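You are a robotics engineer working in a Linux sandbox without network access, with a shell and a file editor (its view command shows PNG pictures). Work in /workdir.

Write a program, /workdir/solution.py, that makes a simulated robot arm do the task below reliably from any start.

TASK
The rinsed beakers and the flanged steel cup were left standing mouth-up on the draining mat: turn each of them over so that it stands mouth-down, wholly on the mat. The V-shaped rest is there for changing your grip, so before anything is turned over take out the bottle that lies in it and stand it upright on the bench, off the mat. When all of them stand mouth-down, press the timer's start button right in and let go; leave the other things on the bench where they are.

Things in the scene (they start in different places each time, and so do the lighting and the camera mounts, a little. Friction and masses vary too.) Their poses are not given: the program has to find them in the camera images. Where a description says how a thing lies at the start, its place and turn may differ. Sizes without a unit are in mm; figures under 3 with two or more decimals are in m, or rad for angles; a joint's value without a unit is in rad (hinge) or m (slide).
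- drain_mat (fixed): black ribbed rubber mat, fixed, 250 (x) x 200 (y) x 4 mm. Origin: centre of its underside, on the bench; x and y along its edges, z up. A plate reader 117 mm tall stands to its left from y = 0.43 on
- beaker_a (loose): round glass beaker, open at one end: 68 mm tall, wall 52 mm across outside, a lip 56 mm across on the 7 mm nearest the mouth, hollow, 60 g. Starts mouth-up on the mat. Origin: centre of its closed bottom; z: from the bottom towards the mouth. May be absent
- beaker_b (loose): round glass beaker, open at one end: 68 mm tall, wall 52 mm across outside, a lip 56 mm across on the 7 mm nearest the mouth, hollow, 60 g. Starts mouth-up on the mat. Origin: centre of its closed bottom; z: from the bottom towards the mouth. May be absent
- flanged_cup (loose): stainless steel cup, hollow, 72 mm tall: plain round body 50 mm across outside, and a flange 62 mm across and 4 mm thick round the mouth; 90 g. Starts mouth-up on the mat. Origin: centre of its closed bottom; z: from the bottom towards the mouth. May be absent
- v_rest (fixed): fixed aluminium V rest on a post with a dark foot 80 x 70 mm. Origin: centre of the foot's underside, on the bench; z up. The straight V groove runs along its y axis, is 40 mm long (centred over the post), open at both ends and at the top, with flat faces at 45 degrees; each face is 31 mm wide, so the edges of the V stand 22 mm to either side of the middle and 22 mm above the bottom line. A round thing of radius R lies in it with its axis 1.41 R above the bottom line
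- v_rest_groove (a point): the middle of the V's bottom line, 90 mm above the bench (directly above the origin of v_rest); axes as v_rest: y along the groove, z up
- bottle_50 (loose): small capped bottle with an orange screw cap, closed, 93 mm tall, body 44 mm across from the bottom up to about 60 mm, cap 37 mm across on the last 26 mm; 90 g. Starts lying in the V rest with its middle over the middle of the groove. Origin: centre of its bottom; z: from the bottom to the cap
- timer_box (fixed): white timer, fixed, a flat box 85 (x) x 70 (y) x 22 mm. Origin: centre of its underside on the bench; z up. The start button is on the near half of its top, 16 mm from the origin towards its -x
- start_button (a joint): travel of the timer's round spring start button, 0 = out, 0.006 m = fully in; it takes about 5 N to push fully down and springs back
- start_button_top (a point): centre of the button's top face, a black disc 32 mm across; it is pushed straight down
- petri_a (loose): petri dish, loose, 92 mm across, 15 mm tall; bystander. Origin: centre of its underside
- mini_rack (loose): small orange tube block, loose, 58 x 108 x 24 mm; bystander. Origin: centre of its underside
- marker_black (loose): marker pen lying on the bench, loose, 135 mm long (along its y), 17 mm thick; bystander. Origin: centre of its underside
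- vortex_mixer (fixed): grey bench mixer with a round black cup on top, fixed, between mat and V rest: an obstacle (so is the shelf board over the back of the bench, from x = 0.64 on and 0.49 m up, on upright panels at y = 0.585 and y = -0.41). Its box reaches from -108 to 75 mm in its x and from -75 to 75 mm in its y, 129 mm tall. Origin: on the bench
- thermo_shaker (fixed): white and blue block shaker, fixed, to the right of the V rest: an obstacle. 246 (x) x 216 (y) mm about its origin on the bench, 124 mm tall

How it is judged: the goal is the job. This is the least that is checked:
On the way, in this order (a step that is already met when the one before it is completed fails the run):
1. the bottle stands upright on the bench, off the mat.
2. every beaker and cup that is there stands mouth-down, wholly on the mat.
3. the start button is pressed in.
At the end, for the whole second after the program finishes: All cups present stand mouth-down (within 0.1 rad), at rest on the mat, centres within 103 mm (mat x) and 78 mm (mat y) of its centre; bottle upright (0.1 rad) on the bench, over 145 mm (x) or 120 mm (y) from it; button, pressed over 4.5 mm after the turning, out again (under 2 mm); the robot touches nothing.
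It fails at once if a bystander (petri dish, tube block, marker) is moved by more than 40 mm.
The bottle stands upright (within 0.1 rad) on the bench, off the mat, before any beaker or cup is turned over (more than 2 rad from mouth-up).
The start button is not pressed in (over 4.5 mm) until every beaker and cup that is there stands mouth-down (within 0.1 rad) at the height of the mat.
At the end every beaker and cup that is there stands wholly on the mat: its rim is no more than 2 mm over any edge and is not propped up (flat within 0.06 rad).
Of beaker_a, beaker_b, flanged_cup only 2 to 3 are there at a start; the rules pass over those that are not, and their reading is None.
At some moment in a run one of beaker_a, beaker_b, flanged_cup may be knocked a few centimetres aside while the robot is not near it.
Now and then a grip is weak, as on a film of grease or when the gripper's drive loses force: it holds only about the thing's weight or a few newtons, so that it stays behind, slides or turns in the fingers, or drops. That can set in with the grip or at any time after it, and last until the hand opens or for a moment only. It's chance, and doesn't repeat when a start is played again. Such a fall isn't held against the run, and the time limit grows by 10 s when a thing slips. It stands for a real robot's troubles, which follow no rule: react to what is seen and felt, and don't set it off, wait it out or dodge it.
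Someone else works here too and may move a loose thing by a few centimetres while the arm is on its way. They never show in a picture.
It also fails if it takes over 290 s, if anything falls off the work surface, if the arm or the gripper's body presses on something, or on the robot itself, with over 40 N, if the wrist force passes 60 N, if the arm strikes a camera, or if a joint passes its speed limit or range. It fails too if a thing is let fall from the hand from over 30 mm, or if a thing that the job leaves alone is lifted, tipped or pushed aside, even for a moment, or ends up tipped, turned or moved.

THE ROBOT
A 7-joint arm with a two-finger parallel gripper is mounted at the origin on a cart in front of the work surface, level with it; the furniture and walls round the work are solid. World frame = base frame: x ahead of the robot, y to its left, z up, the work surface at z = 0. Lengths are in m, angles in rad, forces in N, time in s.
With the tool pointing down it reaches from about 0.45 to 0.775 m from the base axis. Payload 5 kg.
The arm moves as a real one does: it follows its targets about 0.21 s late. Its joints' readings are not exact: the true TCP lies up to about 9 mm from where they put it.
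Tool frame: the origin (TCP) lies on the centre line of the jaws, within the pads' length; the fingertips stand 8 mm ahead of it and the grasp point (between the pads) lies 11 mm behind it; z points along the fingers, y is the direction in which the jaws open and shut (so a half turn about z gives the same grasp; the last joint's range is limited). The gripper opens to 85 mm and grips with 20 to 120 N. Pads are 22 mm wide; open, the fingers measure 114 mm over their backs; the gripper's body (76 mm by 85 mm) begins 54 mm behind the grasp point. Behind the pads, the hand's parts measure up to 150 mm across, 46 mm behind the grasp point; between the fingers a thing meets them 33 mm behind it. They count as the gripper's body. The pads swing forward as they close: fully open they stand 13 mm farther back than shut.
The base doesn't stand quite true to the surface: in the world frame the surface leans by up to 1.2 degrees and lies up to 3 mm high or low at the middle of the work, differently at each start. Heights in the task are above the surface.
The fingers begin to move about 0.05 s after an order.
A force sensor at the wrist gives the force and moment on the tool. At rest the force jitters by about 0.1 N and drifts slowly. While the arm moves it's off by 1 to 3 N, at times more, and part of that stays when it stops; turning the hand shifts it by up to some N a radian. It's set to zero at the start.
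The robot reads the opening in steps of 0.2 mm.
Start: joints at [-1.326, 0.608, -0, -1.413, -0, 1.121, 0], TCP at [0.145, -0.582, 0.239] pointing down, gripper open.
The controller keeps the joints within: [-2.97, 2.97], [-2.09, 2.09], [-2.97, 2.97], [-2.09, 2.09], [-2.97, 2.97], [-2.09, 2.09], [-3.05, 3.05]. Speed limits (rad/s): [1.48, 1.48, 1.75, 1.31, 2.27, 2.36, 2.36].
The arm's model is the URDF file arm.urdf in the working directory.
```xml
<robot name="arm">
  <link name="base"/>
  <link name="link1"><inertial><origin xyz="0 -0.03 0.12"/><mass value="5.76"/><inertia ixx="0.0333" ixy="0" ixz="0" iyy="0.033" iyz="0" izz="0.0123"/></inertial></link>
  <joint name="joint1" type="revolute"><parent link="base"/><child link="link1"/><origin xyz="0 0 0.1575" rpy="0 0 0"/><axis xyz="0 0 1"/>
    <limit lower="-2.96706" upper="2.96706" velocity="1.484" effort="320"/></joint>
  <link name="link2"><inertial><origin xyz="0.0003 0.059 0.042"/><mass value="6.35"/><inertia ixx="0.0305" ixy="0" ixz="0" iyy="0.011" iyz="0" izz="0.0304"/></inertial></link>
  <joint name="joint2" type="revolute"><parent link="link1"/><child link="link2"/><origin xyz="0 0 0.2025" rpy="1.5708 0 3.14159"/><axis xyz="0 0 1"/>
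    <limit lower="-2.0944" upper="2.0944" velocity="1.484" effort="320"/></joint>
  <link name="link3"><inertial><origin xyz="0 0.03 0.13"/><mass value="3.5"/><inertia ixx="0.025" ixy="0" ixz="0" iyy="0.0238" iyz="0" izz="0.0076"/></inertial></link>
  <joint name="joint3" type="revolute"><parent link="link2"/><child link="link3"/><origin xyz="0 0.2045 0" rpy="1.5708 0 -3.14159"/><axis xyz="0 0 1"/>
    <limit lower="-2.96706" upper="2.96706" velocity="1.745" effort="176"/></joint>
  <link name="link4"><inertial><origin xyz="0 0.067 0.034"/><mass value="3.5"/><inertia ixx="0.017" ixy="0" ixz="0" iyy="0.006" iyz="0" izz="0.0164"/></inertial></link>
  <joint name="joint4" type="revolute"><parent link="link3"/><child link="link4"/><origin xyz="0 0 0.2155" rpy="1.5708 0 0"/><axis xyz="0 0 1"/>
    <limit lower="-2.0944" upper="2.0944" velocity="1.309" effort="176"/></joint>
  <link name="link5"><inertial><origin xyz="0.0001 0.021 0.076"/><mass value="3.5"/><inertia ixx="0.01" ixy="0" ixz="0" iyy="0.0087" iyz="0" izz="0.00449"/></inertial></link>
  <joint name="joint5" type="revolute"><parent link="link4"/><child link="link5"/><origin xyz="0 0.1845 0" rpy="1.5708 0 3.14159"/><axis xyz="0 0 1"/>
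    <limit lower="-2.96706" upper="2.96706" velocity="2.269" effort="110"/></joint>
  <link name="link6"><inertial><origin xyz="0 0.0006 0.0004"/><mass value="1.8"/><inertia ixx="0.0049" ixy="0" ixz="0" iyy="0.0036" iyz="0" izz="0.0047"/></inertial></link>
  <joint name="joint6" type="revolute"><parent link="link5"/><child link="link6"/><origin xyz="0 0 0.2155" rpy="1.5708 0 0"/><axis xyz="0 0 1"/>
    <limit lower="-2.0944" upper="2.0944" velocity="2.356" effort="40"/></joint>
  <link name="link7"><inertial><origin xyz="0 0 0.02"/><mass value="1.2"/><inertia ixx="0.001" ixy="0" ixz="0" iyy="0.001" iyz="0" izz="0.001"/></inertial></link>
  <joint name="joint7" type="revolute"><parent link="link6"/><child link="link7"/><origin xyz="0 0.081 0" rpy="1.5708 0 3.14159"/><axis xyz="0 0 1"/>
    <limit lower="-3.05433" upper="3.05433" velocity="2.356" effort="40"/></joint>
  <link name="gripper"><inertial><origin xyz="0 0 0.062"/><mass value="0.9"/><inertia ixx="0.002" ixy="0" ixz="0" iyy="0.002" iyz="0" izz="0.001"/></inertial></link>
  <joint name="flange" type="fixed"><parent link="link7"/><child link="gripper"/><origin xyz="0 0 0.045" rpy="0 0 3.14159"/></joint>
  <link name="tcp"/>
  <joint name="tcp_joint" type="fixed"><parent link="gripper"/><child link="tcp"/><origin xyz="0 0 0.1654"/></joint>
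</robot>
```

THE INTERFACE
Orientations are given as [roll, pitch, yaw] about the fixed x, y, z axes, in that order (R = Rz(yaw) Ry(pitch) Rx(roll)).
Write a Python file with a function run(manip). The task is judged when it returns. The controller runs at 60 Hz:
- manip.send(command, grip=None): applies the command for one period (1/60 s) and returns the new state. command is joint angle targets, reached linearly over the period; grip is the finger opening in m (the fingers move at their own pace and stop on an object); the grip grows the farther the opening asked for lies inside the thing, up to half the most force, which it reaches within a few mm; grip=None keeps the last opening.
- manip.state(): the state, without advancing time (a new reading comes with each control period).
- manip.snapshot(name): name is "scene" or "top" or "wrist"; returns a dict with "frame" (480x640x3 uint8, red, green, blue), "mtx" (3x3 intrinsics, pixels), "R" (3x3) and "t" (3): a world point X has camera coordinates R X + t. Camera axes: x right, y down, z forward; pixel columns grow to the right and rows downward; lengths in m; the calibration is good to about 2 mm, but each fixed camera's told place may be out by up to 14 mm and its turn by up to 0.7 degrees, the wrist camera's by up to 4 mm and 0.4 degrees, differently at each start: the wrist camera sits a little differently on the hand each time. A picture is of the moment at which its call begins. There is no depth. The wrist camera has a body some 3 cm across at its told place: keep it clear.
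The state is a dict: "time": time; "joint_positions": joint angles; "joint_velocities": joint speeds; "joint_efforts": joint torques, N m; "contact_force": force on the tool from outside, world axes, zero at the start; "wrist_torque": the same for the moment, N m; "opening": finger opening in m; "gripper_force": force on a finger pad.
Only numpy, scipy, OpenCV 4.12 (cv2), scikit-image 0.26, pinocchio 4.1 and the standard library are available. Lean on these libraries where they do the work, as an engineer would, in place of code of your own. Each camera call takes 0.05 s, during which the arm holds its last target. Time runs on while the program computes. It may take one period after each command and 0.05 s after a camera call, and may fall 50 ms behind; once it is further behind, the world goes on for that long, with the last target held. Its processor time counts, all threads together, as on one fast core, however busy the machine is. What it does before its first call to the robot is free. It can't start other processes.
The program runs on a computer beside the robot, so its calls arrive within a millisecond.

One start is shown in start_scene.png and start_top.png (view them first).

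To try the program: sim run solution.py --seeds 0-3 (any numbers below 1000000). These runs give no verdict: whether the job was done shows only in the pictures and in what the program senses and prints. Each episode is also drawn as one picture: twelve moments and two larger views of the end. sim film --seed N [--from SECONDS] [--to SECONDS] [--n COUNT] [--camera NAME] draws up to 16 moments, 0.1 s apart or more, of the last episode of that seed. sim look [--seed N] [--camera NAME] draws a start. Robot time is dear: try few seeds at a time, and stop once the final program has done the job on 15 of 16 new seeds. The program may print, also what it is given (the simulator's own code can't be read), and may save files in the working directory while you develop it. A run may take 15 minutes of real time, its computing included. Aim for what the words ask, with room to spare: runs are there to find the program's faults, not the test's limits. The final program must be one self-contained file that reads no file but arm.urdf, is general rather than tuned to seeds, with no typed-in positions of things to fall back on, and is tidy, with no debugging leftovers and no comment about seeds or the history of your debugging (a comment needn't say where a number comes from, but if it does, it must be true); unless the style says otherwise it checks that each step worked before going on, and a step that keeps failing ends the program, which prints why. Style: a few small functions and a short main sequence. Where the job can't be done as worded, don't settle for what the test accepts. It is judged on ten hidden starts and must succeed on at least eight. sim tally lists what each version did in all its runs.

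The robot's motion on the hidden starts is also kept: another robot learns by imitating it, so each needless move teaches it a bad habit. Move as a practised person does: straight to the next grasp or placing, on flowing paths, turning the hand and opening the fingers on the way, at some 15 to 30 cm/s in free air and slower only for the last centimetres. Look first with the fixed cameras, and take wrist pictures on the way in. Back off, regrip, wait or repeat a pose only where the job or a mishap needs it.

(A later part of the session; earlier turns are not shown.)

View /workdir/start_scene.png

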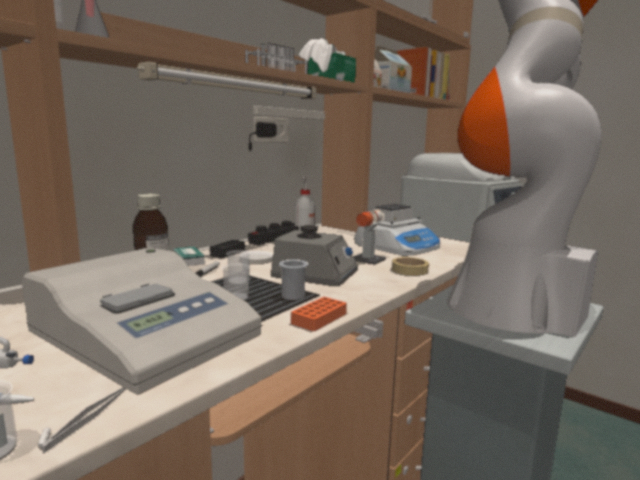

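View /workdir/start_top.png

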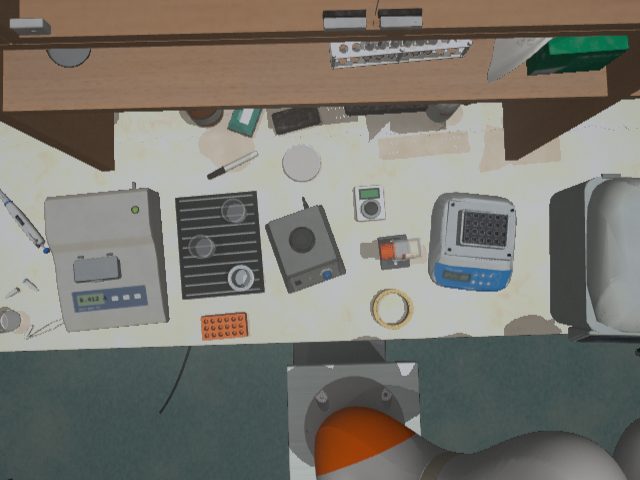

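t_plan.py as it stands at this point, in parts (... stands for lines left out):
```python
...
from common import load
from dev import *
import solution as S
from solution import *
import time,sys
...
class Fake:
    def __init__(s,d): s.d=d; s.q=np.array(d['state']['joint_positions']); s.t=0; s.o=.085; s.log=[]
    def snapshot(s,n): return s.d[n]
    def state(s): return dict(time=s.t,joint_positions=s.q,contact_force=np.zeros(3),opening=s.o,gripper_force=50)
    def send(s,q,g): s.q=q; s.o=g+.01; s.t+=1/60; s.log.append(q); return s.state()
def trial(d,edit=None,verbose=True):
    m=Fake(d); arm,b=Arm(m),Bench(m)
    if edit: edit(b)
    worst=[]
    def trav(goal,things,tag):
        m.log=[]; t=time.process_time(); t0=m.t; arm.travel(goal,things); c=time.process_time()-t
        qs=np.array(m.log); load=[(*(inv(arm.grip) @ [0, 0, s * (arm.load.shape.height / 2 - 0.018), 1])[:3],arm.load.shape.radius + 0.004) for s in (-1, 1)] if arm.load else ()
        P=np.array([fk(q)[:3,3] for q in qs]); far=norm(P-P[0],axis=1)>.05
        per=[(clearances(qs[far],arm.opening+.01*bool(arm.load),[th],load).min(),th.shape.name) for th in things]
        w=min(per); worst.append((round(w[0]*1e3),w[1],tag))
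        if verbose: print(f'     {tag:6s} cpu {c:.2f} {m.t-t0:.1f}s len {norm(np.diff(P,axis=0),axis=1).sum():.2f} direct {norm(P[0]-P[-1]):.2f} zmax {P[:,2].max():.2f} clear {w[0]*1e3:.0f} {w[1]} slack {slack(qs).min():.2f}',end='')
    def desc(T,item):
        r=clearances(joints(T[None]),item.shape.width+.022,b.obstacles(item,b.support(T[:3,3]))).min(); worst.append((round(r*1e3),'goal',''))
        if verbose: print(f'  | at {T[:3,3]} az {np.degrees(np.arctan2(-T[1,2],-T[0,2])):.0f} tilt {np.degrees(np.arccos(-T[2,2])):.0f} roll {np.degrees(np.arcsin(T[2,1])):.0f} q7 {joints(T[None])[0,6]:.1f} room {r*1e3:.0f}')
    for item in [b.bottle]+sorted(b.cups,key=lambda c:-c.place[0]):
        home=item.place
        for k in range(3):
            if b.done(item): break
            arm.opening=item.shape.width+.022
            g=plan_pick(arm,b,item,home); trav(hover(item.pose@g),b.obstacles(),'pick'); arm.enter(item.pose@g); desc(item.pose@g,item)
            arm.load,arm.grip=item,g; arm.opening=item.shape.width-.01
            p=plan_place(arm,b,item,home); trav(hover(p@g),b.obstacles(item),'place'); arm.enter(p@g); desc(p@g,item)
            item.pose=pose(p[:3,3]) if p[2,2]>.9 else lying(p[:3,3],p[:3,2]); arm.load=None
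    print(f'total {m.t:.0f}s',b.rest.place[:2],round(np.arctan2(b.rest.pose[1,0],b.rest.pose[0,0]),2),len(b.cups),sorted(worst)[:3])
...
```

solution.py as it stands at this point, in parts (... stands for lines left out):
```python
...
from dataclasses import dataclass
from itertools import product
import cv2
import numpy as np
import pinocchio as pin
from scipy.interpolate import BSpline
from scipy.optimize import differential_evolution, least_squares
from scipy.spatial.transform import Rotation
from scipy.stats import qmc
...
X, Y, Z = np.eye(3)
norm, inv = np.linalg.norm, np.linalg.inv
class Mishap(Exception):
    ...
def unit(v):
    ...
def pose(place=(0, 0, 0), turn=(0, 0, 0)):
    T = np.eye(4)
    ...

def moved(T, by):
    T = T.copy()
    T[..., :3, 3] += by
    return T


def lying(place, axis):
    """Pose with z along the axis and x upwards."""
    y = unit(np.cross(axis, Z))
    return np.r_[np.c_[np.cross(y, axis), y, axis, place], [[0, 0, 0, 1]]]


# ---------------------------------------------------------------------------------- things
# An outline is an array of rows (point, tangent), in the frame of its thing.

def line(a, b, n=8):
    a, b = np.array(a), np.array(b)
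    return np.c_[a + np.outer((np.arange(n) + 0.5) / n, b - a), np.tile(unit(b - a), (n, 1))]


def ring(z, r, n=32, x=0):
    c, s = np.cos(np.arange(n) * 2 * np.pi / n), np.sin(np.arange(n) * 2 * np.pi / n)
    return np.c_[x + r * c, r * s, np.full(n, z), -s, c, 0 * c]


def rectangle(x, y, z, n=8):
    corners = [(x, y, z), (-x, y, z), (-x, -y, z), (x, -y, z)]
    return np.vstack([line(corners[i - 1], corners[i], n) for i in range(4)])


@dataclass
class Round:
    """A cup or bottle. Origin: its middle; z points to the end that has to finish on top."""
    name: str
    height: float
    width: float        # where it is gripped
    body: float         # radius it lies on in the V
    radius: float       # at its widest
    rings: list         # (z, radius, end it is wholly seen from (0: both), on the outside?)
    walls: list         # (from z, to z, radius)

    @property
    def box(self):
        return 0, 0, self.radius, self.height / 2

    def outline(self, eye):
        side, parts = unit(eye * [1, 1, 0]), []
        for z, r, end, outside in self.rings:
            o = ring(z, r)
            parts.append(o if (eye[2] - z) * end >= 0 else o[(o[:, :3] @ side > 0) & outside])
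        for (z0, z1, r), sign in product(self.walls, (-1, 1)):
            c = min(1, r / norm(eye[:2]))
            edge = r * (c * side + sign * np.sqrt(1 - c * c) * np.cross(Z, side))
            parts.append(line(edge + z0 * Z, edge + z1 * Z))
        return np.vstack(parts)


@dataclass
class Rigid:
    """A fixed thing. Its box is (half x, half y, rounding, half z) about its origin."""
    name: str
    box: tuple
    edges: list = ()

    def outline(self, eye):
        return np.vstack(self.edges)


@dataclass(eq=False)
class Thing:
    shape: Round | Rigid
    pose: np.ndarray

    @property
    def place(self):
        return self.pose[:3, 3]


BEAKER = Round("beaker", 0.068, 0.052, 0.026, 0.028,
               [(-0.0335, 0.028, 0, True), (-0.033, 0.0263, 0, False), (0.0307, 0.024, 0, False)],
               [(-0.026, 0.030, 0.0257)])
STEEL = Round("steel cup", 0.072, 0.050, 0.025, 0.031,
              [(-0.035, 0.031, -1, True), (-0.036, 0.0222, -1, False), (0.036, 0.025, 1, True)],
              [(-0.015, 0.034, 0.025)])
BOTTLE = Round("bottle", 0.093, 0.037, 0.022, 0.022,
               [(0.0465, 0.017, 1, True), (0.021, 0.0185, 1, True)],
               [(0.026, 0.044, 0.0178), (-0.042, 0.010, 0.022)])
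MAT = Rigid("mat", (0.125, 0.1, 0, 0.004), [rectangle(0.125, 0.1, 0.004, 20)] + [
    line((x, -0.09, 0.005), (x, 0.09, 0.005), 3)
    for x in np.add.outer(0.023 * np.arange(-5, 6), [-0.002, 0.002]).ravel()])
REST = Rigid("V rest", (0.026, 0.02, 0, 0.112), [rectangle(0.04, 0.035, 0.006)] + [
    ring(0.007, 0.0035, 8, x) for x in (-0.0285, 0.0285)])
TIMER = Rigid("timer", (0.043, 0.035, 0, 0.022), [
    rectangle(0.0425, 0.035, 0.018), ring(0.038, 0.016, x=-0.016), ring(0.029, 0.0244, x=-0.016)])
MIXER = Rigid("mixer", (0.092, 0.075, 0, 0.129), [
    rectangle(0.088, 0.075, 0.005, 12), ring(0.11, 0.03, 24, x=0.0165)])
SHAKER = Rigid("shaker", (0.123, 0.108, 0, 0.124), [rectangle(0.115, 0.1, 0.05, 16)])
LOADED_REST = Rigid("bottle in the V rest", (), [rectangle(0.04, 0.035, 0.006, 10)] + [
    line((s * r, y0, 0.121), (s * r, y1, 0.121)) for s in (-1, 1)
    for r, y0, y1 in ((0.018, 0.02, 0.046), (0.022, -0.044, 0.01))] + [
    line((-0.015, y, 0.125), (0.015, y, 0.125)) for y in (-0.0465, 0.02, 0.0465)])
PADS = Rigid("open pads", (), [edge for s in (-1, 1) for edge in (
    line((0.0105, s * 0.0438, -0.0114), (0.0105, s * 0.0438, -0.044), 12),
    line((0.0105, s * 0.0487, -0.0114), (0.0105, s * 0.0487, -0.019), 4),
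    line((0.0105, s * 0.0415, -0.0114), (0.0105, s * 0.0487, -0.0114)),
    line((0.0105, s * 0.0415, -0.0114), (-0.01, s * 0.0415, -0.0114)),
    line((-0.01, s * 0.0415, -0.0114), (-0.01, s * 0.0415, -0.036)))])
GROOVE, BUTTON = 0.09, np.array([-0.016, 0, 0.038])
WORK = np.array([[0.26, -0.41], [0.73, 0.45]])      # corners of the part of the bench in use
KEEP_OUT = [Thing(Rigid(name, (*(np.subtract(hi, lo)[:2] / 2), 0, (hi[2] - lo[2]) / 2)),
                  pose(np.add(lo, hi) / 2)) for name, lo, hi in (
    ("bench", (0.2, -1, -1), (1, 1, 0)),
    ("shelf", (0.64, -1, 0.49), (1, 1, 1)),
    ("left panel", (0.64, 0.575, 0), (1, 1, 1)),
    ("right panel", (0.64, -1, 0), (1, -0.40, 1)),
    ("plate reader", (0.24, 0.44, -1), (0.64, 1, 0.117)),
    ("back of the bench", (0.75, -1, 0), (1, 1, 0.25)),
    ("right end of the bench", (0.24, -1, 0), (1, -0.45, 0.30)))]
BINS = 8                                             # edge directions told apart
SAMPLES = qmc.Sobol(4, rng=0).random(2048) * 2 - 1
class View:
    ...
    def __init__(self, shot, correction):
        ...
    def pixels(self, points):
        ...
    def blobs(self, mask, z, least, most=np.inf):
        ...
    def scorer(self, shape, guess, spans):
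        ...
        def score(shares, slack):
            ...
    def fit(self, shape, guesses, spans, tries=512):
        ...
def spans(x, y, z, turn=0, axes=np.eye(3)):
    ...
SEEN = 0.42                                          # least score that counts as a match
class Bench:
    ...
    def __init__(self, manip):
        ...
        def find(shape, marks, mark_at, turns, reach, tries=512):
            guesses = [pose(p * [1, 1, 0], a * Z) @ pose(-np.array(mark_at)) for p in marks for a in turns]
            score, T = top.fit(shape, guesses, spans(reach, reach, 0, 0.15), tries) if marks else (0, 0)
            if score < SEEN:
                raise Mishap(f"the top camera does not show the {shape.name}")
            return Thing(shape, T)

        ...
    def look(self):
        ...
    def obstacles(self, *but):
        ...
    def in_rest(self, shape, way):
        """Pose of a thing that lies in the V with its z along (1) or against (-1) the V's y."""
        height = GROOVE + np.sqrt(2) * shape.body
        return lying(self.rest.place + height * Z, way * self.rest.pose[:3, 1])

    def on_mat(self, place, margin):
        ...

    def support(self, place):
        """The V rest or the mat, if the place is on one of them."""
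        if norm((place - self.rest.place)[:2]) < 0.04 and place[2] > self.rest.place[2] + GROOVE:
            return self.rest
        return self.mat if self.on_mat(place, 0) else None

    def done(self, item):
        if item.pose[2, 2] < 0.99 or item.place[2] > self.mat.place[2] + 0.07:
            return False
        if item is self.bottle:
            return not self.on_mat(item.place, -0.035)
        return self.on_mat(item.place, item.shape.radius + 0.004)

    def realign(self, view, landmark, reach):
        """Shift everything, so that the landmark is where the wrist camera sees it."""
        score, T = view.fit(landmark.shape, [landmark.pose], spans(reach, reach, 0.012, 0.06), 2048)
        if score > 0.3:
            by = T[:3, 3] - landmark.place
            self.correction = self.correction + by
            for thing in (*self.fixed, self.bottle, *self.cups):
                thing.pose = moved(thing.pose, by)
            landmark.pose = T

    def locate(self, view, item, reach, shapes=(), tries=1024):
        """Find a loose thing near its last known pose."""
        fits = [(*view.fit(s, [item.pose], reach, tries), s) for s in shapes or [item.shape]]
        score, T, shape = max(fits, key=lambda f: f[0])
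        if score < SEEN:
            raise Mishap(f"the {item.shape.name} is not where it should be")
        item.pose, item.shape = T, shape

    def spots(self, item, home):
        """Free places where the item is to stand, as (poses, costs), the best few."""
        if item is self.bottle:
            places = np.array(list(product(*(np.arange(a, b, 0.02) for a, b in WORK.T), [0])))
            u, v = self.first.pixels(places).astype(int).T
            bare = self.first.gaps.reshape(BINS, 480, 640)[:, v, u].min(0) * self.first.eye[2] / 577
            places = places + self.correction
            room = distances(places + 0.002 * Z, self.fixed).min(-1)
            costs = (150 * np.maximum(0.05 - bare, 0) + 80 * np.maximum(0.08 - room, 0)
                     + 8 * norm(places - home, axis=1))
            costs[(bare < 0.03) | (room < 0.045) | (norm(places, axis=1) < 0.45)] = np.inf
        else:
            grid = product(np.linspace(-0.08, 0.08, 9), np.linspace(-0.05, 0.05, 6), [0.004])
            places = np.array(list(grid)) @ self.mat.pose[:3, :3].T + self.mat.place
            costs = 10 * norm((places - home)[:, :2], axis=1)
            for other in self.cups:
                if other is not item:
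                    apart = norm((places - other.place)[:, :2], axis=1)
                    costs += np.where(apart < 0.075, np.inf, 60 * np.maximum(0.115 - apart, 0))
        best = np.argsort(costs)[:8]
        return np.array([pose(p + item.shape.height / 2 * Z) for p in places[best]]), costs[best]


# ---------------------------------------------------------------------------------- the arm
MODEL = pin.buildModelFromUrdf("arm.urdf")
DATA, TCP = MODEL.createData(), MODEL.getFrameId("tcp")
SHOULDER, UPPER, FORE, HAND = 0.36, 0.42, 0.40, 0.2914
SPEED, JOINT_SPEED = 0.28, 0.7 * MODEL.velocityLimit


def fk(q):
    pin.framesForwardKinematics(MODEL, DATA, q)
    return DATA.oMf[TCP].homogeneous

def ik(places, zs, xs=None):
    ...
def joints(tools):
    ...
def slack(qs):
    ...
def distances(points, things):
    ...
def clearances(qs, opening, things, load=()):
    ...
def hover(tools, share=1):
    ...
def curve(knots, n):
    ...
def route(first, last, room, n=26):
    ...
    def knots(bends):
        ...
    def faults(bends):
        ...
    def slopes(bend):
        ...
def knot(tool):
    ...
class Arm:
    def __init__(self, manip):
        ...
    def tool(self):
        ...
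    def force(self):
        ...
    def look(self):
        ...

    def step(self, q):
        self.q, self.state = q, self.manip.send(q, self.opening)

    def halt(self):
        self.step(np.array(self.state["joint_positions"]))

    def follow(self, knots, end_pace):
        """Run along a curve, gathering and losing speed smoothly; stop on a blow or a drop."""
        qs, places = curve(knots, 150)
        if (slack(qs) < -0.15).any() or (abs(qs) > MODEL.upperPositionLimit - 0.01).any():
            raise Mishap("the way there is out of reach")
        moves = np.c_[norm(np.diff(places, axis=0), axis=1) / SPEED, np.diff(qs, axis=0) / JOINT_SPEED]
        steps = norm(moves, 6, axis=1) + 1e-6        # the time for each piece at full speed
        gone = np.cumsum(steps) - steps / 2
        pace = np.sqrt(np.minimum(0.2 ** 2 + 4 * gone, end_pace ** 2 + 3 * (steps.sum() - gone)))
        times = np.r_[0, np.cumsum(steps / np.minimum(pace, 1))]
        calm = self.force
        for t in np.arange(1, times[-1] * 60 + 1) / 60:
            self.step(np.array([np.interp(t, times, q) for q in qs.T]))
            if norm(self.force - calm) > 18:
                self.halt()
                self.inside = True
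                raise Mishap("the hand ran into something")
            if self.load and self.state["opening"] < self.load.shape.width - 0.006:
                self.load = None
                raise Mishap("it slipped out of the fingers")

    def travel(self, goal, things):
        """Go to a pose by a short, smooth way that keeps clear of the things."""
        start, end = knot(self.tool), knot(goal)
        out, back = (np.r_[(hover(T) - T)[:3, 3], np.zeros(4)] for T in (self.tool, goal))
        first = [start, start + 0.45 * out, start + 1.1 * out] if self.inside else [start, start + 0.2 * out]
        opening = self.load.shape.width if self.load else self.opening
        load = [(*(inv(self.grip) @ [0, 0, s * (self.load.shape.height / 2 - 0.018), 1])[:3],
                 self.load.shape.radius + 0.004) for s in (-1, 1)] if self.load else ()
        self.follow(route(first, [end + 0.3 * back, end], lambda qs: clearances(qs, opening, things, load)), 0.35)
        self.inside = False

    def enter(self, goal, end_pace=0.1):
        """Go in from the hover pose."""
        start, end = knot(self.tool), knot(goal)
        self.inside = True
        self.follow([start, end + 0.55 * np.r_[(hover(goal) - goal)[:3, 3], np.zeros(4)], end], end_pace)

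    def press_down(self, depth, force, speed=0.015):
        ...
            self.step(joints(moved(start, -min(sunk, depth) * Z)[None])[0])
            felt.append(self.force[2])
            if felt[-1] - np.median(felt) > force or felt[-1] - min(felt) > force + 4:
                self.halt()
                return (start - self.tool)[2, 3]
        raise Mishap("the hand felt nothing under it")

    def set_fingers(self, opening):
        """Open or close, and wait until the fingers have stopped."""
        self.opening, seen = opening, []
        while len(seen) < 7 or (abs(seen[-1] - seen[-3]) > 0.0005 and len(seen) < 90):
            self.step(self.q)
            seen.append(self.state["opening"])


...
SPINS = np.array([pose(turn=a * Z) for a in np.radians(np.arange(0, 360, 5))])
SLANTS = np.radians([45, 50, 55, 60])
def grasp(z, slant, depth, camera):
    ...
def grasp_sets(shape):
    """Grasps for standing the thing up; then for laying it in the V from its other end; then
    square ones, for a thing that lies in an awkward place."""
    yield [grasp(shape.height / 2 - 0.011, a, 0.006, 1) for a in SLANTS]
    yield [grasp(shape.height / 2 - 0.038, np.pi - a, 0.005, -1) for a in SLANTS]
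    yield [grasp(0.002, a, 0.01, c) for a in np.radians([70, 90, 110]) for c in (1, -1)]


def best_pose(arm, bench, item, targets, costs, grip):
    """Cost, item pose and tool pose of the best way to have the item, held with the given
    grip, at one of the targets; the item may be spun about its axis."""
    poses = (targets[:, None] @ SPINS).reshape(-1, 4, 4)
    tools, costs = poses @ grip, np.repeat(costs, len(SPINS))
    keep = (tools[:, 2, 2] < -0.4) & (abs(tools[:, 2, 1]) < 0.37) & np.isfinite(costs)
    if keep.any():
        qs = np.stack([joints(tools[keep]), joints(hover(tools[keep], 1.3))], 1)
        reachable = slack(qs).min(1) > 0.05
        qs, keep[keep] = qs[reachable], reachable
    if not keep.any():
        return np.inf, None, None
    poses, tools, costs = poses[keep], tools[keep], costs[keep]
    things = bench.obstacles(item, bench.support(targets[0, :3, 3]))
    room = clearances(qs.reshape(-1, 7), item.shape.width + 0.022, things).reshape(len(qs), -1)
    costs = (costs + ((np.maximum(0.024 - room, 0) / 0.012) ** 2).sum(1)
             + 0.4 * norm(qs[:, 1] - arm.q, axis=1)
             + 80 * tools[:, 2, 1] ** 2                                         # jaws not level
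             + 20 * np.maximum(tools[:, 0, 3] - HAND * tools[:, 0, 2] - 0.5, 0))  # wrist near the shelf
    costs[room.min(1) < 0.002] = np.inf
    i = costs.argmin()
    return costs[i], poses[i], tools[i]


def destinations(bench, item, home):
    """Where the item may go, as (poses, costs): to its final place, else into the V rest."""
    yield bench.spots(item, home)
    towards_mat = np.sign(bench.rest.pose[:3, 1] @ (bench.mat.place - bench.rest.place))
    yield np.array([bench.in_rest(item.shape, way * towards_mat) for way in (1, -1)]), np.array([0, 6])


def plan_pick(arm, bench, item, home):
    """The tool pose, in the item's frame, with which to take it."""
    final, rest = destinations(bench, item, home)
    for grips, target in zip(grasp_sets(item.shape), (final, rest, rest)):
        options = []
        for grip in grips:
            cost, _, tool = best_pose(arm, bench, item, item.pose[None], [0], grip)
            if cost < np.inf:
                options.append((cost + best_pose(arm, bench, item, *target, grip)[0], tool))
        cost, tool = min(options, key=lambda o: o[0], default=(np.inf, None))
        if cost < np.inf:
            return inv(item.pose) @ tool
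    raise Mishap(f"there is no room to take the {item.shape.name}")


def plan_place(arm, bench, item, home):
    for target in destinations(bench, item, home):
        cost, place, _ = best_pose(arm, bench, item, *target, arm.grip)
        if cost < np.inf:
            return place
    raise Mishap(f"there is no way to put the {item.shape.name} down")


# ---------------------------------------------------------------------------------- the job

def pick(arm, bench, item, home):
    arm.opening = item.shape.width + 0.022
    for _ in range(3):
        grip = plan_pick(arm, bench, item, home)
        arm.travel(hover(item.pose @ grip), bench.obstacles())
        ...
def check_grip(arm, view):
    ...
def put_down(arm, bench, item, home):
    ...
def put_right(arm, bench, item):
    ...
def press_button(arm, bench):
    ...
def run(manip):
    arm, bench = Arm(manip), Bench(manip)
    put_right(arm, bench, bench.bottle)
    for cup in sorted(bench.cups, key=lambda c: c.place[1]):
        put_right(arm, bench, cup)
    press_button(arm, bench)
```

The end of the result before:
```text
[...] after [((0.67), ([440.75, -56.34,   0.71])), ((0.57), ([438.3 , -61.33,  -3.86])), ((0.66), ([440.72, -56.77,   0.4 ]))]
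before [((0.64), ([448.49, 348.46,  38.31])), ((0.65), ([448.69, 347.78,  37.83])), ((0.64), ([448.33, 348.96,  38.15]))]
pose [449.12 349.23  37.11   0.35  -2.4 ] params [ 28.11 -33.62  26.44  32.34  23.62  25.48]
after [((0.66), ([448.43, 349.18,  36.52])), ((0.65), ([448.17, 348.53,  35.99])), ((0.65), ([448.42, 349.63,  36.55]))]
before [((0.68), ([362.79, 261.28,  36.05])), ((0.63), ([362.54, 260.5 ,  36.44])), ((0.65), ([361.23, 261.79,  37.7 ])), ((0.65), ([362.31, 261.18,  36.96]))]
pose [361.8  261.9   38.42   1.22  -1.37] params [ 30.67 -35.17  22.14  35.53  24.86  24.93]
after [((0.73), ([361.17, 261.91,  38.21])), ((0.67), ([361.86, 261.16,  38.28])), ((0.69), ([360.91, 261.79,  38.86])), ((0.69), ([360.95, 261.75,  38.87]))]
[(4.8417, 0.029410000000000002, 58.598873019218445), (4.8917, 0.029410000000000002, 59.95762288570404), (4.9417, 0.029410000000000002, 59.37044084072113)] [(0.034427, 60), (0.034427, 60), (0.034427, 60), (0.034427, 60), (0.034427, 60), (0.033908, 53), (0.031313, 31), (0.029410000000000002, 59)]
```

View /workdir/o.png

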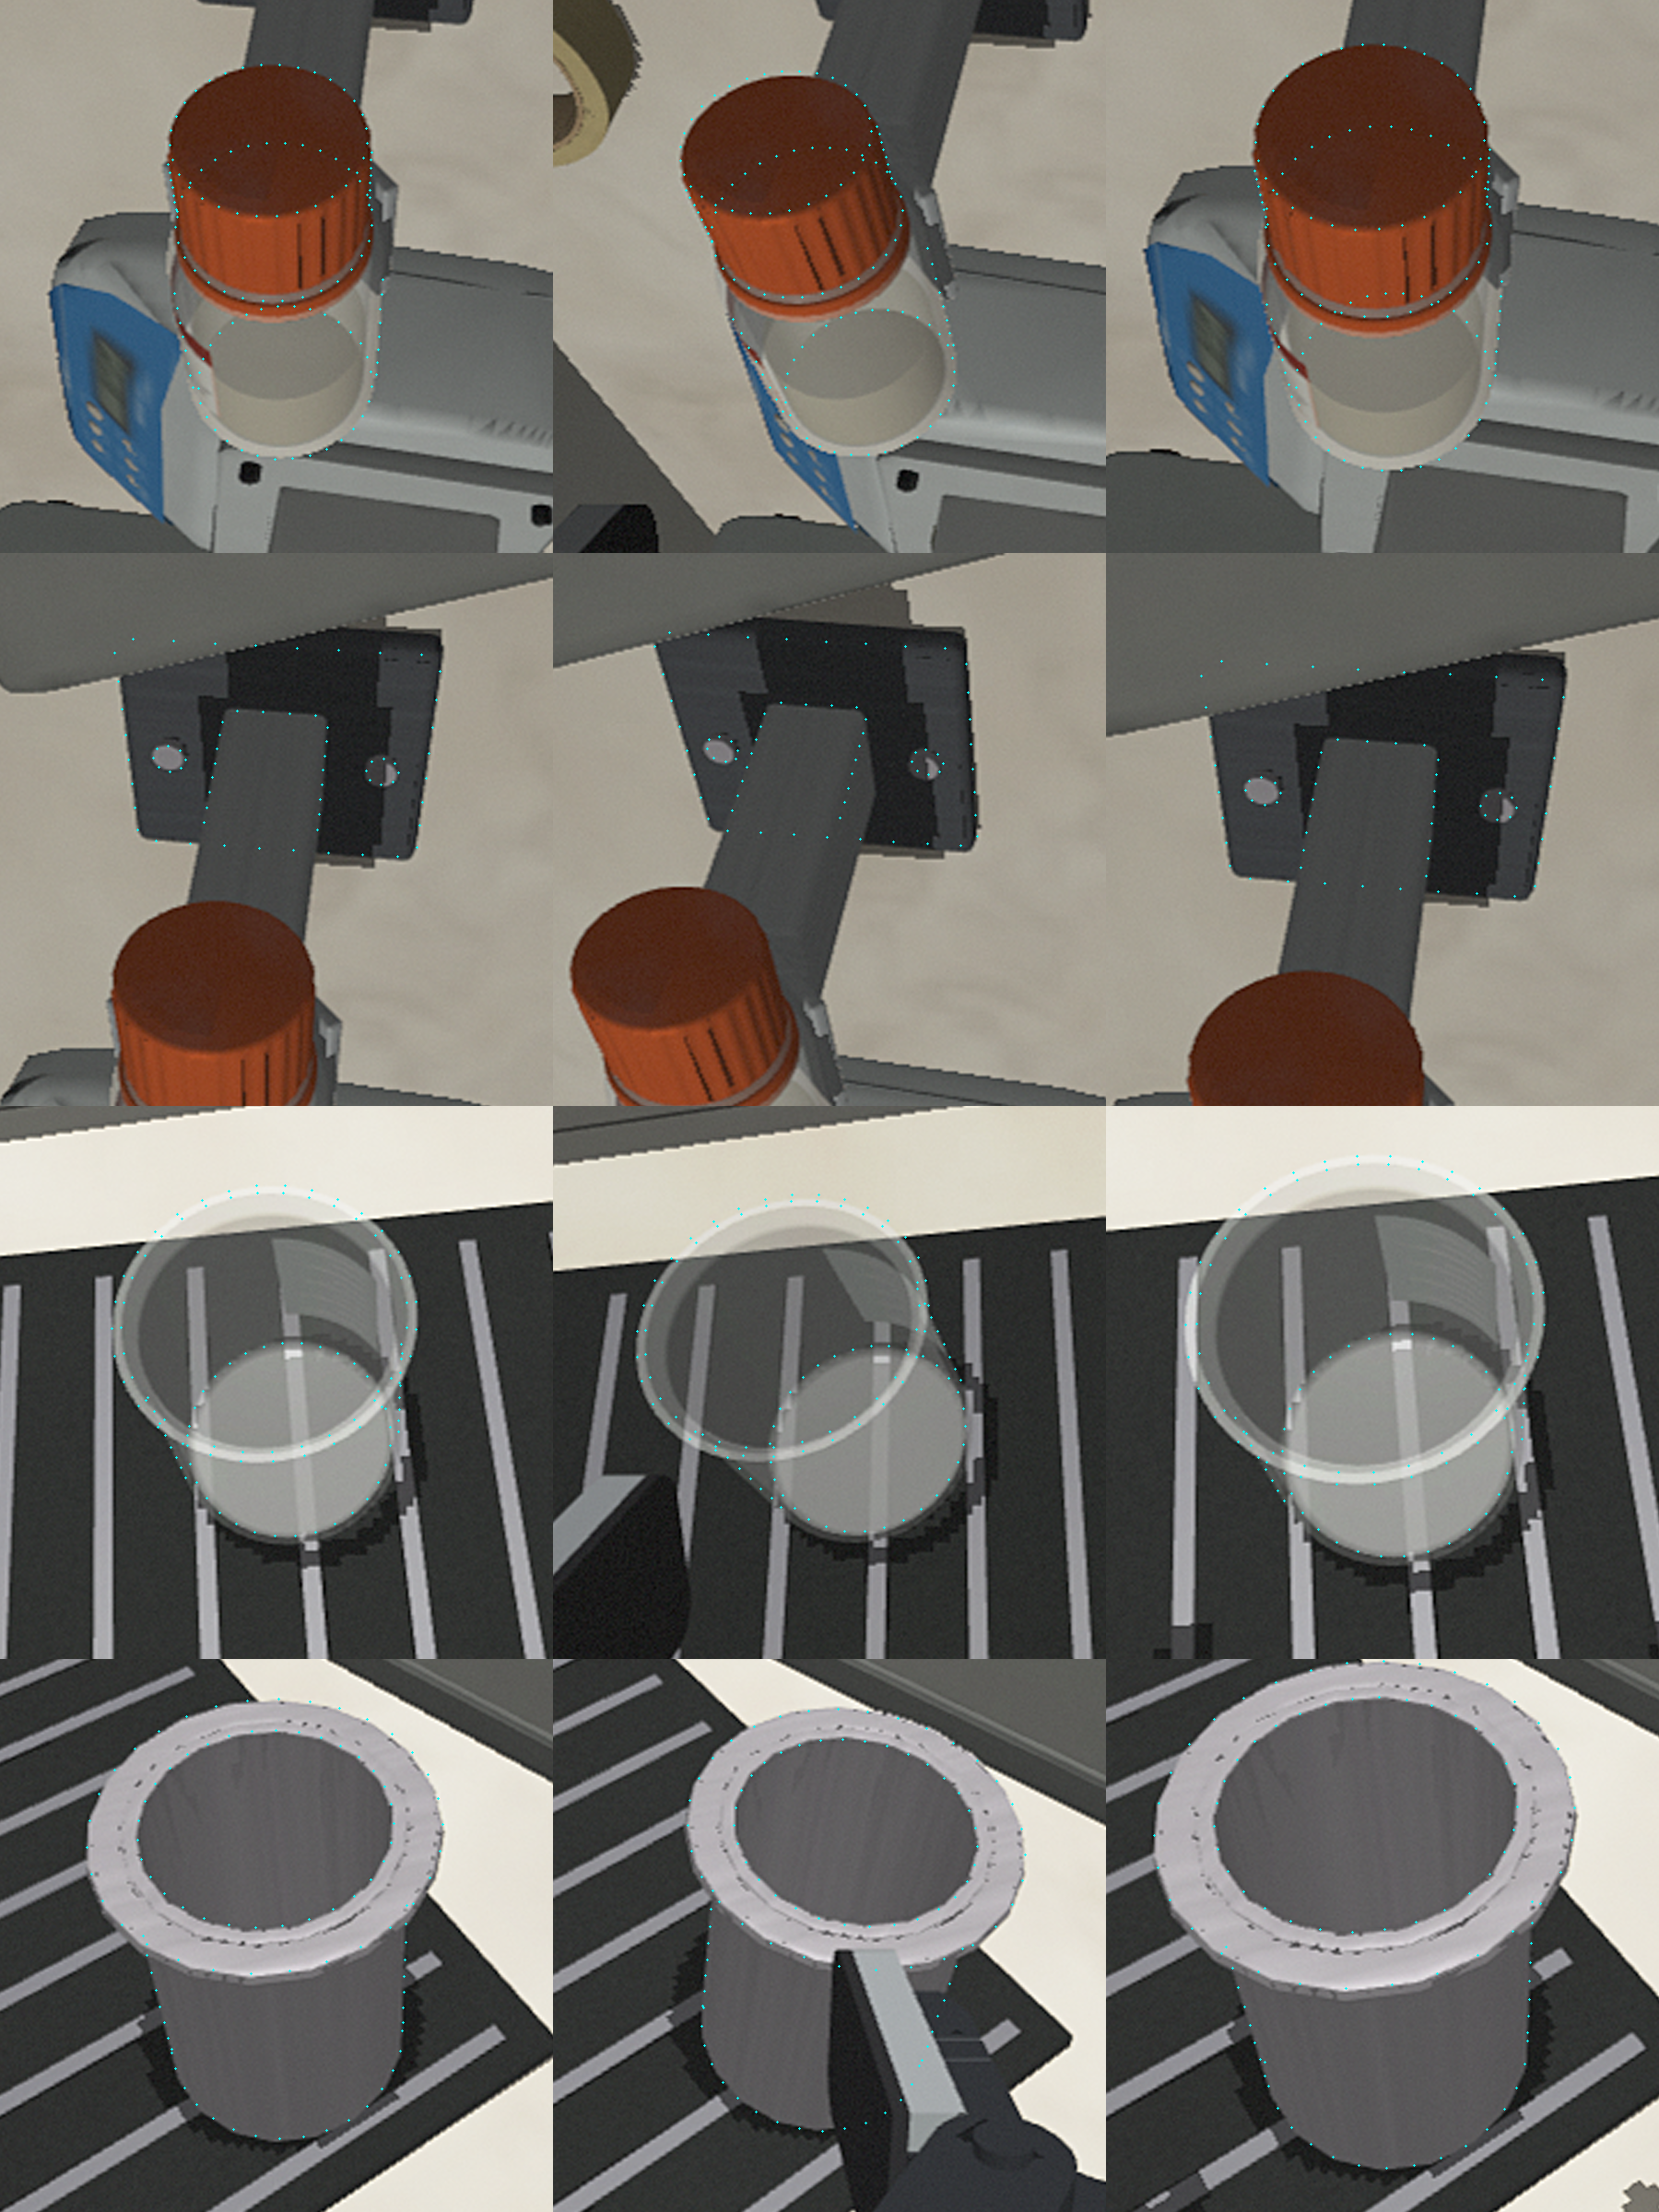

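```bash
cd /workdir; python - <<'E'
s=open('solution.py').read()
def sub(a,b,new,incl=False):
    global s
    i=s.index(a); j=s.index(b,i); s=s[:i]+new+s[j:]
def rep(a,b):
    global s
    assert a in s,a
    s=s.replace(a,b)
sub('def lying(place','# ------','''def lying(place, axis):
    """Pose with z along the axis and x upwards."""
    y = unit(np.cross(axis, Z))
    return np.r_[np.c_[np.cross(y, axis), y, axis, place], [[0, 0, 0, 1]]]


def settled(T):
    """The nearest pose in which a round thing stands on an end or lies level."""
    if abs(T[2, 2]) > 0.7:
        return pose(T[:3, 3], np.pi * (T[2, 2] < 0) * X)
    return lying(T[:3, 3], unit(T[:3, 2] * [1, 1, 0]))


''')
rep('''    width: float        # where it is gripped
    body: float         # radius it lies on in the V
    radius: float       # at its widest
''','''    narrow: float       # least and greatest width across
    wide: float
    girth: float        # width with which it bears on the V
''')
rep("return 0, 0, self.radius, self.height / 2","return 0, 0, self.wide / 2, self.height / 2")
rep('''    edges: list = ()

    def outline(self, eye):
        return np.vstack(self.edges)
''','''    edges: list = ()
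    sides: list = ()    # (outward direction, edges seen only from there)

    def outline(self, eye):
        return np.vstack([*self.edges, *(e for out, e in self.sides if (eye - e[0, :3]) @ out > 0)])
''')
rep('''    pose: np.ndarray

''','''    pose: np.ndarray
    lost: bool = False

''')
sub('BEAKER = Round','MAT = Rigid','''BEAKER = Round("beaker", 0.068, 0.052, 0.056, 0.054,
               [(-0.0335, 0.028, 0, True), (-0.0333, 0.0264, 0, False), (0.0313, 0.0238, 0, False)],
               [(-0.026, 0.030, 0.0255)])
STEEL = Round("steel cup", 0.072, 0.050, 0.062, 0.061,
              [(-0.035, 0.0307, -1, True), (-0.0353, 0.0221, -1, False), (0.0356, 0.0249, 1, True)],
              [(-0.015, 0.034, 0.025)])
BOTTLE = Round("bottle", 0.093, 0.037, 0.044, 0.044,
               [(0.046, 0.0177, 1, True), (0.0214, 0.0193, -1, True), (-0.0446, 0.021, -1, True)],
               [(0.026, 0.044, 0.0185), (-0.042, 0.005, 0.022)])
''')
sub('REST = Rigid','TIMER = Rigid','''REST = Rigid("V rest", (0.026, 0.02, 0, 0.112),
             [rectangle(0.04, 0.035, 0.008)] + [ring(0.0095, 0.0043, 8, x) for x in (-0.0284, 0.0284)],
             [(s * X, line((s * 0.04, -0.035, 0), (s * 0.04, 0.035, 0))) for s in (-1, 1)] + [
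                 (s * Y, np.vstack([line((-0.04, s * 0.035, 0), (0.04, s * 0.035, 0))] + [
                     line((x, s * 0.0135, 0.01), (x, s * 0.0135, 0.06)) for x in (-0.0135, 0.0135)]))
                 for s in (-1, 1)])
''')
rep("ring(0.038, 0.016, x=-0.016), ring(0.029, 0.0244, x=-0.016)","ring(0.038, 0.0157, x=-0.016), ring(0.029, 0.024, x=-0.016)")
rep("GROOVE + np.sqrt(2) * shape.body","GROOVE + shape.girth / np.sqrt(2)")
sub('    def done(self','    def locate(','''    def done(self, item):
        if item.lost or item.pose[2, 2] < 0.99 or item.place[2] > self.mat.place[2] + 0.07:
            return False
        if item is self.bottle:
            return not self.on_mat(item.place, -0.035)
        return self.on_mat(item.place, item.shape.wide / 2 + 0.003)

    def shift(self, by, things):
        """Move things, and the top camera with them, to where the arm finds them to be."""
        self.correction = self.correction + by
        for thing in things:
            thing.pose = moved(thing.pose, by)

    def refit(self, view, fixture):
        """Correct the pose of the V rest or the timer; the first time, everything moves along."""
        first = not self.correction.any()
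        reach = 0.035 if first else 0.016
        score, T = view.fit(fixture.shape, [fixture.pose], spans(reach, reach, 0.012, 0.06), 2048)
        if score > SEEN:
            if first:
                self.shift(T[:3, 3] - fixture.place, (*self.fixed, self.bottle, *self.cups))
            fixture.pose = T

    def track(self):
        """Follow, with the top camera, cups that have been moved; returns those it did not see."""
        top, unseen = self.look(), []
        for cup in self.cups:
            if not cup.lost and abs(cup.pose[2, 2]) > 0.9:
                score, T = top.fit(cup.shape, [cup.pose], spans(0.045, 0.045, 0), 1024)
                if score > 0.55:
                    cup.pose = T
                else:
                    unseen.append(cup)
        return unseen

    def resting(self, shape, place):
        """All the ways in which a thing can have come to rest near a place."""
        floor = self.mat.place[2] + 0.002
        floors = [floor] + [floor + t.shape.box[3] - drop for t in self.fixed[3:] for drop in (0.01, 0.03)
                            if distances(place, [t])[0] < 0.01]
        at = [np.r_[place[:2], z] for z in floors]
        poses = [pose(p + shape.height / 2 * Z, a * X) for p in at for a in (0, np.pi)]
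        poses += [lying(p + shape.girth / 2 * Z, spin[:3, 0]) for p in at for spin in SPINS[::3]]
        if norm((place - self.rest.place)[:2]) < 0.06:
            poses += [self.in_rest(shape, way) for way in (1, -1)]
        return poses

''')
rep('''        if score < SEEN:
            raise Mishap(f"the {item.shape.name} is not''','''        if score < SEEN:
            item.lost = True
            raise Mishap(f"the {item.shape.name} is not''')
rep('''        places = np.array(list(product(*(np.arange(a, b, 0.02) for a, b in WORK.T), [0])))
''','''        places = np.array(list(product(*(np.arange(a, b, 0.02) for a, b in WORK.T), [0])))
''')
rep("places = places + self.correction","places = places + self.correction")
rep('''            if self.load and self.state["opening"] < self.load.shape.width - 0.006:
                self.load = None
                raise Mishap("it slipped out of the fingers")
''','''            if self.load and self.state["opening"] < self.load.shape.narrow - 0.012:
                self.halt()
                self.load.lost = norm(self.tool[:3, 3] - self.load.place) > 0.1
                self.load = None
                raise Mishap("it slipped out of the fingers")
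''')
rep("opening = self.load.shape.width if self.load else self.opening","opening = self.load.shape.wide if self.load else self.opening")
rep("self.load.shape.radius + 0.004","self.load.shape.wide / 2 + 0.004")
rep("item.shape.width + 0.022, things","item.shape.wide + PLAY, things")
rep("SPEED, JOINT_SPEED =","PLAY = 0.02                                          # how much wider than a thing the hand opens\nSPEED, JOINT_SPEED =")
rep("def follow(self, knots, end_pace):","def follow(self, knots, top_pace, end_pace):")
rep("steps / np.minimum(pace, 1)","steps / np.minimum(pace, top_pace)")
rep("things, load)), 0.35)","things, load)), 1, 0.35)")
rep("if norm(self.force - calm) > 18:","if norm(self.force - calm) > 14:")
rep('''        calm = self.force
        for t in np.arange(1, times[-1] * 60 + 1) / 60:
            self.step(np.array([np.interp(t, times, q) for q in qs.T]))
            if norm(self.force - calm) > 14:
''','''        for t in np.arange(1, times[-1] * 60 + 1) / 60:
            self.step(np.array([np.interp(t, times, q) for q in qs.T]))
            if t > 0.35 and norm(self.force) > 15:
''')
sub('    def enter(self','    def set_fingers','''    def enter(self, goal):
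        """Go in from the hover pose."""
        start, end = knot(self.tool), knot(goal)
        self.inside = True
        self.follow([start, end + 0.55 * np.r_[(hover(goal) - goal)[:3, 3], np.zeros(4)], end], 0.5, 0.08)

    def arrive(self, short):
        """Stop the arm when it is this far short of its target."""
        for _ in range(40):
            if norm((fk(np.array(self.state["joint_positions"])) - self.tool)[:3, 3]) < short:
                break
            self.step(self.q)
        self.halt()

    def press_down(self, depth, force, speed=0.015):
        """Creep down until the hand feels the force; returns whether it did."""
        start, felt = self.tool, []
        for sunk in np.arange(0, depth + 0.25 * speed, speed / 60):
            self.step(joints(moved(start, -min(sunk, depth) * Z)[None])[0])
            felt.append(self.force[2])
            if felt[-1] > force + min(np.median(felt), 2):
                self.halt()
                return True
        return False

''')
rep("yield [grasp(shape.height / 2 - 0.011, a, 0.006, 1)","yield [grasp(shape.height / 2 - 0.012, a, 0.01, 1)")
rep("yield [grasp(shape.height / 2 - 0.038, np.pi - a, 0.005, -1)","yield [grasp(shape.height / 2 - 0.037, np.pi - a, 0.008, -1)")
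sub('def destinations','def plan_place','''def destinations(bench, item, home):
    """Where the item may go, as (poses, costs): its final place; else the V rest; else back on
    its wrong end."""
    places, costs = bench.spots(item, home)
    towards_mat = np.sign(bench.rest.pose[:3, 1] @ (bench.mat.place - bench.rest.place))
    rest = np.array([bench.in_rest(item.shape, way * towards_mat) for way in (1, -1)])
    return (places, costs), (rest, np.array([0, 6])), (places @ pose(turn=np.pi * X), costs)


def plan_pick(arm, bench, item, home):
    """The tool pose, in the item's frame, with which to take it."""
    final, rest, _ = destinations(bench, item, home)
    for grips, target in zip(grasp_sets(item.shape), (final, rest, rest)):
        options = []
        for grip in grips:
            cost, _, tool = best_pose(arm, bench, item, item.pose[None], [0], grip)
            if cost < np.inf:
                options.append((cost + best_pose(arm, bench, item, *target, grip)[0], tool))
        cost, tool = min(options, key=lambda o: o[0], default=(np.inf, None))
        if cost < np.inf:
            return inv(item.pose) @ tool
    raise Mishap(f"there is no room to take the {item.shape.name}")


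''')
s=s[:s.index('# ---------------------------------------------------------------------------------- the job')]
s+='''def aim(arm, bench, place, height):
    """A tool pose that points at a place from a height, as steeply as there is room for."""
    mark = Thing(BOTTLE, pose(place))
    grips = [pose(turn=a * Y) @ grasp(height, 0, 0.005, 1) for a in (0, 0.2, 0.5)]
    cost, _, tool = min((best_pose(arm, bench, mark, mark.pose[None], [2 * i], grip)
                         for i, grip in enumerate(grips)), key=lambda o: o[0])
    if cost == np.inf:
        raise Mishap("the place is out of reach")
    return tool


# ---------------------------------------------------------------------------------- the job

def look_at(arm, bench, item):
    """Measure the item from the hover pose; returns how far off it was."""
    view = arm.look()
    if bench.support(item.place) is bench.rest:
        way = np.sign(item.pose[:3, 2] @ bench.rest.pose[:3, 1])
        bench.refit(view, bench.rest)
        item.pose = bench.in_rest(item.shape, way)
        bench.locate(view, item, spans(0.007, 0.006, 0.02, axes=item.pose[:3, :3]))
        return 0
    if abs(item.pose[2, 2]) < 0.9:
        expected = item.place
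        bench.locate(view, item, spans(0.02, 0.02, 0.008, 0.2), tries=2048)
        return norm(item.place - expected)
    planned = item.place
    bench.track()
    tracked = item.place
    shapes = (BEAKER, STEEL) if item is not bench.bottle and item.pose[2, 2] < 0 else ()
    bench.locate(view, item, spans(0.04, 0.04, 0.012), shapes, 2048)
    by = item.place - tracked
    if item is bench.bottle or norm(by[:2]) > 0.025:
        return norm(item.place - planned)
    bench.shift(by, [t for t in (bench.mat, bench.fixed[3], *bench.cups) if t is not item])
    return norm(tracked - planned)


def pick(arm, bench, item, home):
    for _ in range(3):
        arm.opening = item.shape.wide + PLAY
        grip = plan_pick(arm, bench, item, home)
        arm.travel(hover(item.pose @ grip), bench.obstacles())
        if look_at(arm, bench, item) < 0.012 and slack(joints((item.pose @ grip)[None]))[0] > 0.015:
            break
    arm.opening = item.shape.wide + PLAY
    arm.enter(hover(item.pose @ grip, -0.025))
    arm.arrive(0.002)
    arm.set_fingers(item.shape.narrow - 0.018)
    if not item.shape.narrow - 0.005 < arm.state["opening"] < item.shape.wide + 0.002:
        arm.set_fingers(item.shape.wide + PLAY)
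        raise Mishap(f"the fingers did not close on the {item.shape.name}")
    arm.load, arm.grip = item, grip


def check_grip(arm, view):
    """Look at the thing in the hand; returns whether it still sits as it did."""
    tool, shape = arm.seen_from, arm.load.shape
    expected, axes = tool @ inv(arm.grip), tool[:3, [2, 0, 1]]
    score, T = view.fit(shape, [expected], spans(0.007, 0.007, 0.002, 0.1, axes))
    if score < 0.52:
        swung = [tool @ pose(turn=a * Y) @ inv(arm.grip) for a in np.arange(-1.8, 1.9, 0.2)]
        score, T = max((score, T), view.fit(shape, swung, spans(0.025, 0.025, 0, 0.12, axes), 1024),
                       key=lambda f: f[0])
    if score < SEEN or (norm((T - expected)[:3, 3]) < 0.005 and norm((T - expected)[:3, 2]) < 0.08):
        return True
    print(f"the {shape.name} has shifted in the fingers")
    arm.grip = inv(T) @ tool
    return False


def put_down(arm, bench, item, home):
    for _ in range(3):
        place = plan_place(arm, bench, item, home)
        arm.travel(hover(place @ arm.grip), bench.obstacles(item))
        view = arm.look()
        if check_grip(arm, view):
            break
    in_rest = bench.support(place[:3, 3]) is bench.rest
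    if in_rest:
        place = inv(bench.rest.pose) @ place
        bench.refit(view, bench.rest)
        place = bench.rest.pose @ place
    above = 0.008 if bench.support(place[:3, 3]) else 0.014
    arm.enter(moved(place @ arm.grip, above * Z))
    arm.press_down(above + 0.012, 4)
    item.pose, arm.load = settled(arm.tool @ inv(arm.grip)), None
    arm.set_fingers(item.shape.wide + PLAY)
    bench.locate(arm.look(), item, spans(0.008, 0.008, 0.008), tries=256)
    if in_rest:
        bench.track()


def search(arm, bench, item):
    """Clear the top camera's view, see where the bench has changed, and look closely there."""
    arm.opening = 0.085
    arm.travel(arm.home, bench.obstacles())
    arm.arrive(0.005)
    for cup in bench.track():
        cup.lost = True
    top = bench.look()
    changed = cv2.GaussianBlur(cv2.absdiff(top.frame, bench.first.frame).max(2), (0, 0), 3) > 9
    others = [t for t in (bench.bottle, *bench.cups) if not t.lost]
    places = [p for p in (item.place, *top.blobs(changed, 0.03, 120))
              if all(norm((p - t.place)[:2]) > 0.035 for t in others)]
    fits = [top.fit(item.shape, bench.resting(item.shape, p), spans(0.03, 0.03, 0, 0.14), 512) for p in places]
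    for _, rough in sorted(fits, key=lambda f: -f[0])[:3]:
        arm.travel(hover(aim(arm, bench, rough[:3, 3], 0.06)), bench.obstacles())
        arm.arrive(0.005)
        score, T = arm.look().fit(item.shape, bench.resting(item.shape, rough[:3, 3]),
                                  spans(0.025, 0.025, 0.012, 0.14), 2048)
        if score > 0.52:
            item.pose, item.lost = settled(T), False
            return
    raise Mishap(f"the {item.shape.name} cannot be found")


def put_right(arm, bench, item):
    """Take the item and put it down until it stands as it should."""
    home, mishaps = item.place, 0
    for _ in range(10):
        try:
            if item.lost:
                search(arm, bench, item)
            if not arm.load:
                if bench.done(item):
                    return
                pick(arm, bench, item, home)
            put_down(arm, bench, item, home)
        except Mishap as why:
            print(f"{item.shape.name}: {why}")
            mishaps += 1
            if mishaps == 5:
                break
    raise Mishap(f"the {item.shape.name} could not be put right")


def press_button(arm, bench):
    """Press the button, unless a cup is seen to be out of place; returns whether all is done."""
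    def all_stand():
        bench.track()
        return all(bench.done(cup) for cup in bench.cups)

    planned = (bench.timer.pose @ [*BUTTON, 1])[:3]
    tool = aim(arm, bench, planned, 0.008)
    arm.opening = 0.05
    arm.travel(hover(tool), bench.obstacles()) if False else None
    arm.opening = 0
    arm.travel(hover(tool), bench.obstacles())
    bench.refit(arm.look(), bench.timer)
    if not all_stand():
        return False
    arm.enter(moved(tool, (bench.timer.pose @ [*BUTTON, 1])[:3] - planned + 0.005 * Z))
    pressed = arm.press_down(0.02, 9)
    arm.follow([knot(moved(arm.tool, s * Z)) for s in (0, 0.025, 0.05)], 0.7, 0.1)
    arm.inside = False
    return all_stand() and pressed


def run(manip):
    try:
        arm, bench = Arm(manip), Bench(manip)
        for _ in range(3):
            for item in (bench.bottle, *sorted(bench.cups, key=lambda cup: cup.place[1])):
                put_right(arm, bench, item)
            if press_button(arm, bench):
                return
        print("stopped: the button could not be pressed with all the cups in place")
    except Mishap as why:
        print(f"stopped: {why}")
'''
rep('''    arm.opening = 0.05
    arm.travel(hover(tool), bench.obstacles()) if False else None
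''','')
open('solution.py','w').write(s)
t=open('t_plan.py').read()
t=t.replace("arm.load.shape.radius","arm.load.shape.wide/2").replace("item.shape.width+.022","item.shape.wide+PLAY").replace("item.shape.width-.01","item.shape.wide-.01").replace("-c.place[0]","c.place[1]")
open('t_plan.py','w').write(t)
E
OMP_NUM_THREADS=1 python t_plan.py 0 20 && sim run devrun.py --seeds 3-4
```

```text
total 32s [ 0.47  -0.108] 0.28 2 [(11, 'goal', ''), (13, 'goal', ''), (19, 'goal', '')]
total 30s [ 0.444 -0.05 ] -0.06 2 [(20, 'goal', ''), (23, 'goal', ''), (23, 'goal', '')]
total 31s [ 0.546 -0.104] 0.24 2 [(16, 'goal', ''), (18, 'right panel', 'place'), (20, 'shelf', 'place')]
total 41s [ 0.438 -0.06 ] -0.01 3 [(7, 'goal', ''), (10, 'goal', ''), (14, 'goal', '')]
total 44s [ 0.469 -0.092] -0.04 3 [(5, 'goal', ''), (13, 'goal', ''), (20, 'goal', '')]
total 45s [ 0.532 -0.107] 0.28 3 [(6, 'goal', ''), (7, 'goal', ''), (9, 'goal', '')]
total 43s [ 0.485 -0.12 ] -0.41 3 [(11, 'goal', ''), (17, 'shelf', 'pick'), (20, 'goal', '')]
total 44s [ 0.507 -0.104] -0.51 3 [(10, 'goal', ''), (17, 'goal', ''), (18, 'shelf', 'pick')]
total 33s [ 0.48  -0.119] -0.37 2 [(21, 'goal', ''), (22, 'goal', ''), (23, 'goal', '')]
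total 43s [ 0.484 -0.056] 0.47 3 [(8, 'goal', ''), (14, 'goal', ''), (16, 'goal', '')]
total 42s [ 0.419 -0.061] 0.19 3 [(8, 'goal', ''), (14, 'goal', ''), (14, 'goal', '')]
total 33s [ 0.538 -0.121] -0.15 2 [(9, 'goal', ''), (15, 'goal', ''), (18, 'goal', '')]
total 33s [ 0.424 -0.071] 0.38 2 [(13, 'goal', ''), (20, 'goal', ''), (22, 'goal', '')]
total 44s [ 0.488 -0.057] -0.01 3 [(10, 'goal', ''), (16, 'goal', ''), (17, 'goal', '')]
total 46s [ 0.536 -0.106] -0.03 3 [(10, 'goal', ''), (11, 'goal', ''), (21, 'goal', '')]
total 43s [ 0.46  -0.077] 0.41 3 [(7, 'goal', ''), (7, 'goal', ''), (17, 'goal', '')]
total 42s [ 0.425 -0.056] 0.18 3 [(8, 'goal', ''), (13, 'goal', ''), (14, 'goal', '')]
total 29s [ 0.46  -0.043] 0.14 2 [(22, 'goal', ''), (23, 'goal', ''), (24, 'right end of the bench', 'pick')]
total 43s [ 0.497 -0.034] 0.41 3 [(7, 'goal', ''), (12, 'goal', ''), (15, 'goal', '')]
total 44s [ 0.511 -0.091] 0.21 3 [(9, 'goal', ''), (10, 'goal', ''), (15, 'goal', '')]
seed 3: ran (40.73 s, 1.2 s of it while the program computed)
  peaks (forces smoothed over 0.04 s; joint_speed as a share of its limit): {'wrist_N': 54.57, 'joint_speed': 0.7}; upsets: ['flanged_cup knocked at 35.6 s']
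  printed:
    the bottle has shifted in the fingers
    steel cup: the steel cup is not where it should be
    steel cup: the place is out of reach
    steel cup: the place is out of reach
    steel cup: the place is out of reach
    steel cup: the place is out of reach
    stopped: the steel cup could not be put right
    saved 8963
seed 4: ran (61.45 s, 0.58 s of it while the program computed)
  peaks (forces smoothed over 0.04 s; joint_speed as a share of its limit): {'wrist_N': 56.94, 'joint_speed': 0.7}
  printed:
    stopped: the hand ran into something
    saved 5132
seed 3 drawn, picture: /workdir/pics/film_30_3.png
seed 4 drawn, picture: /workdir/pics/film_30_4.png
2 run
```

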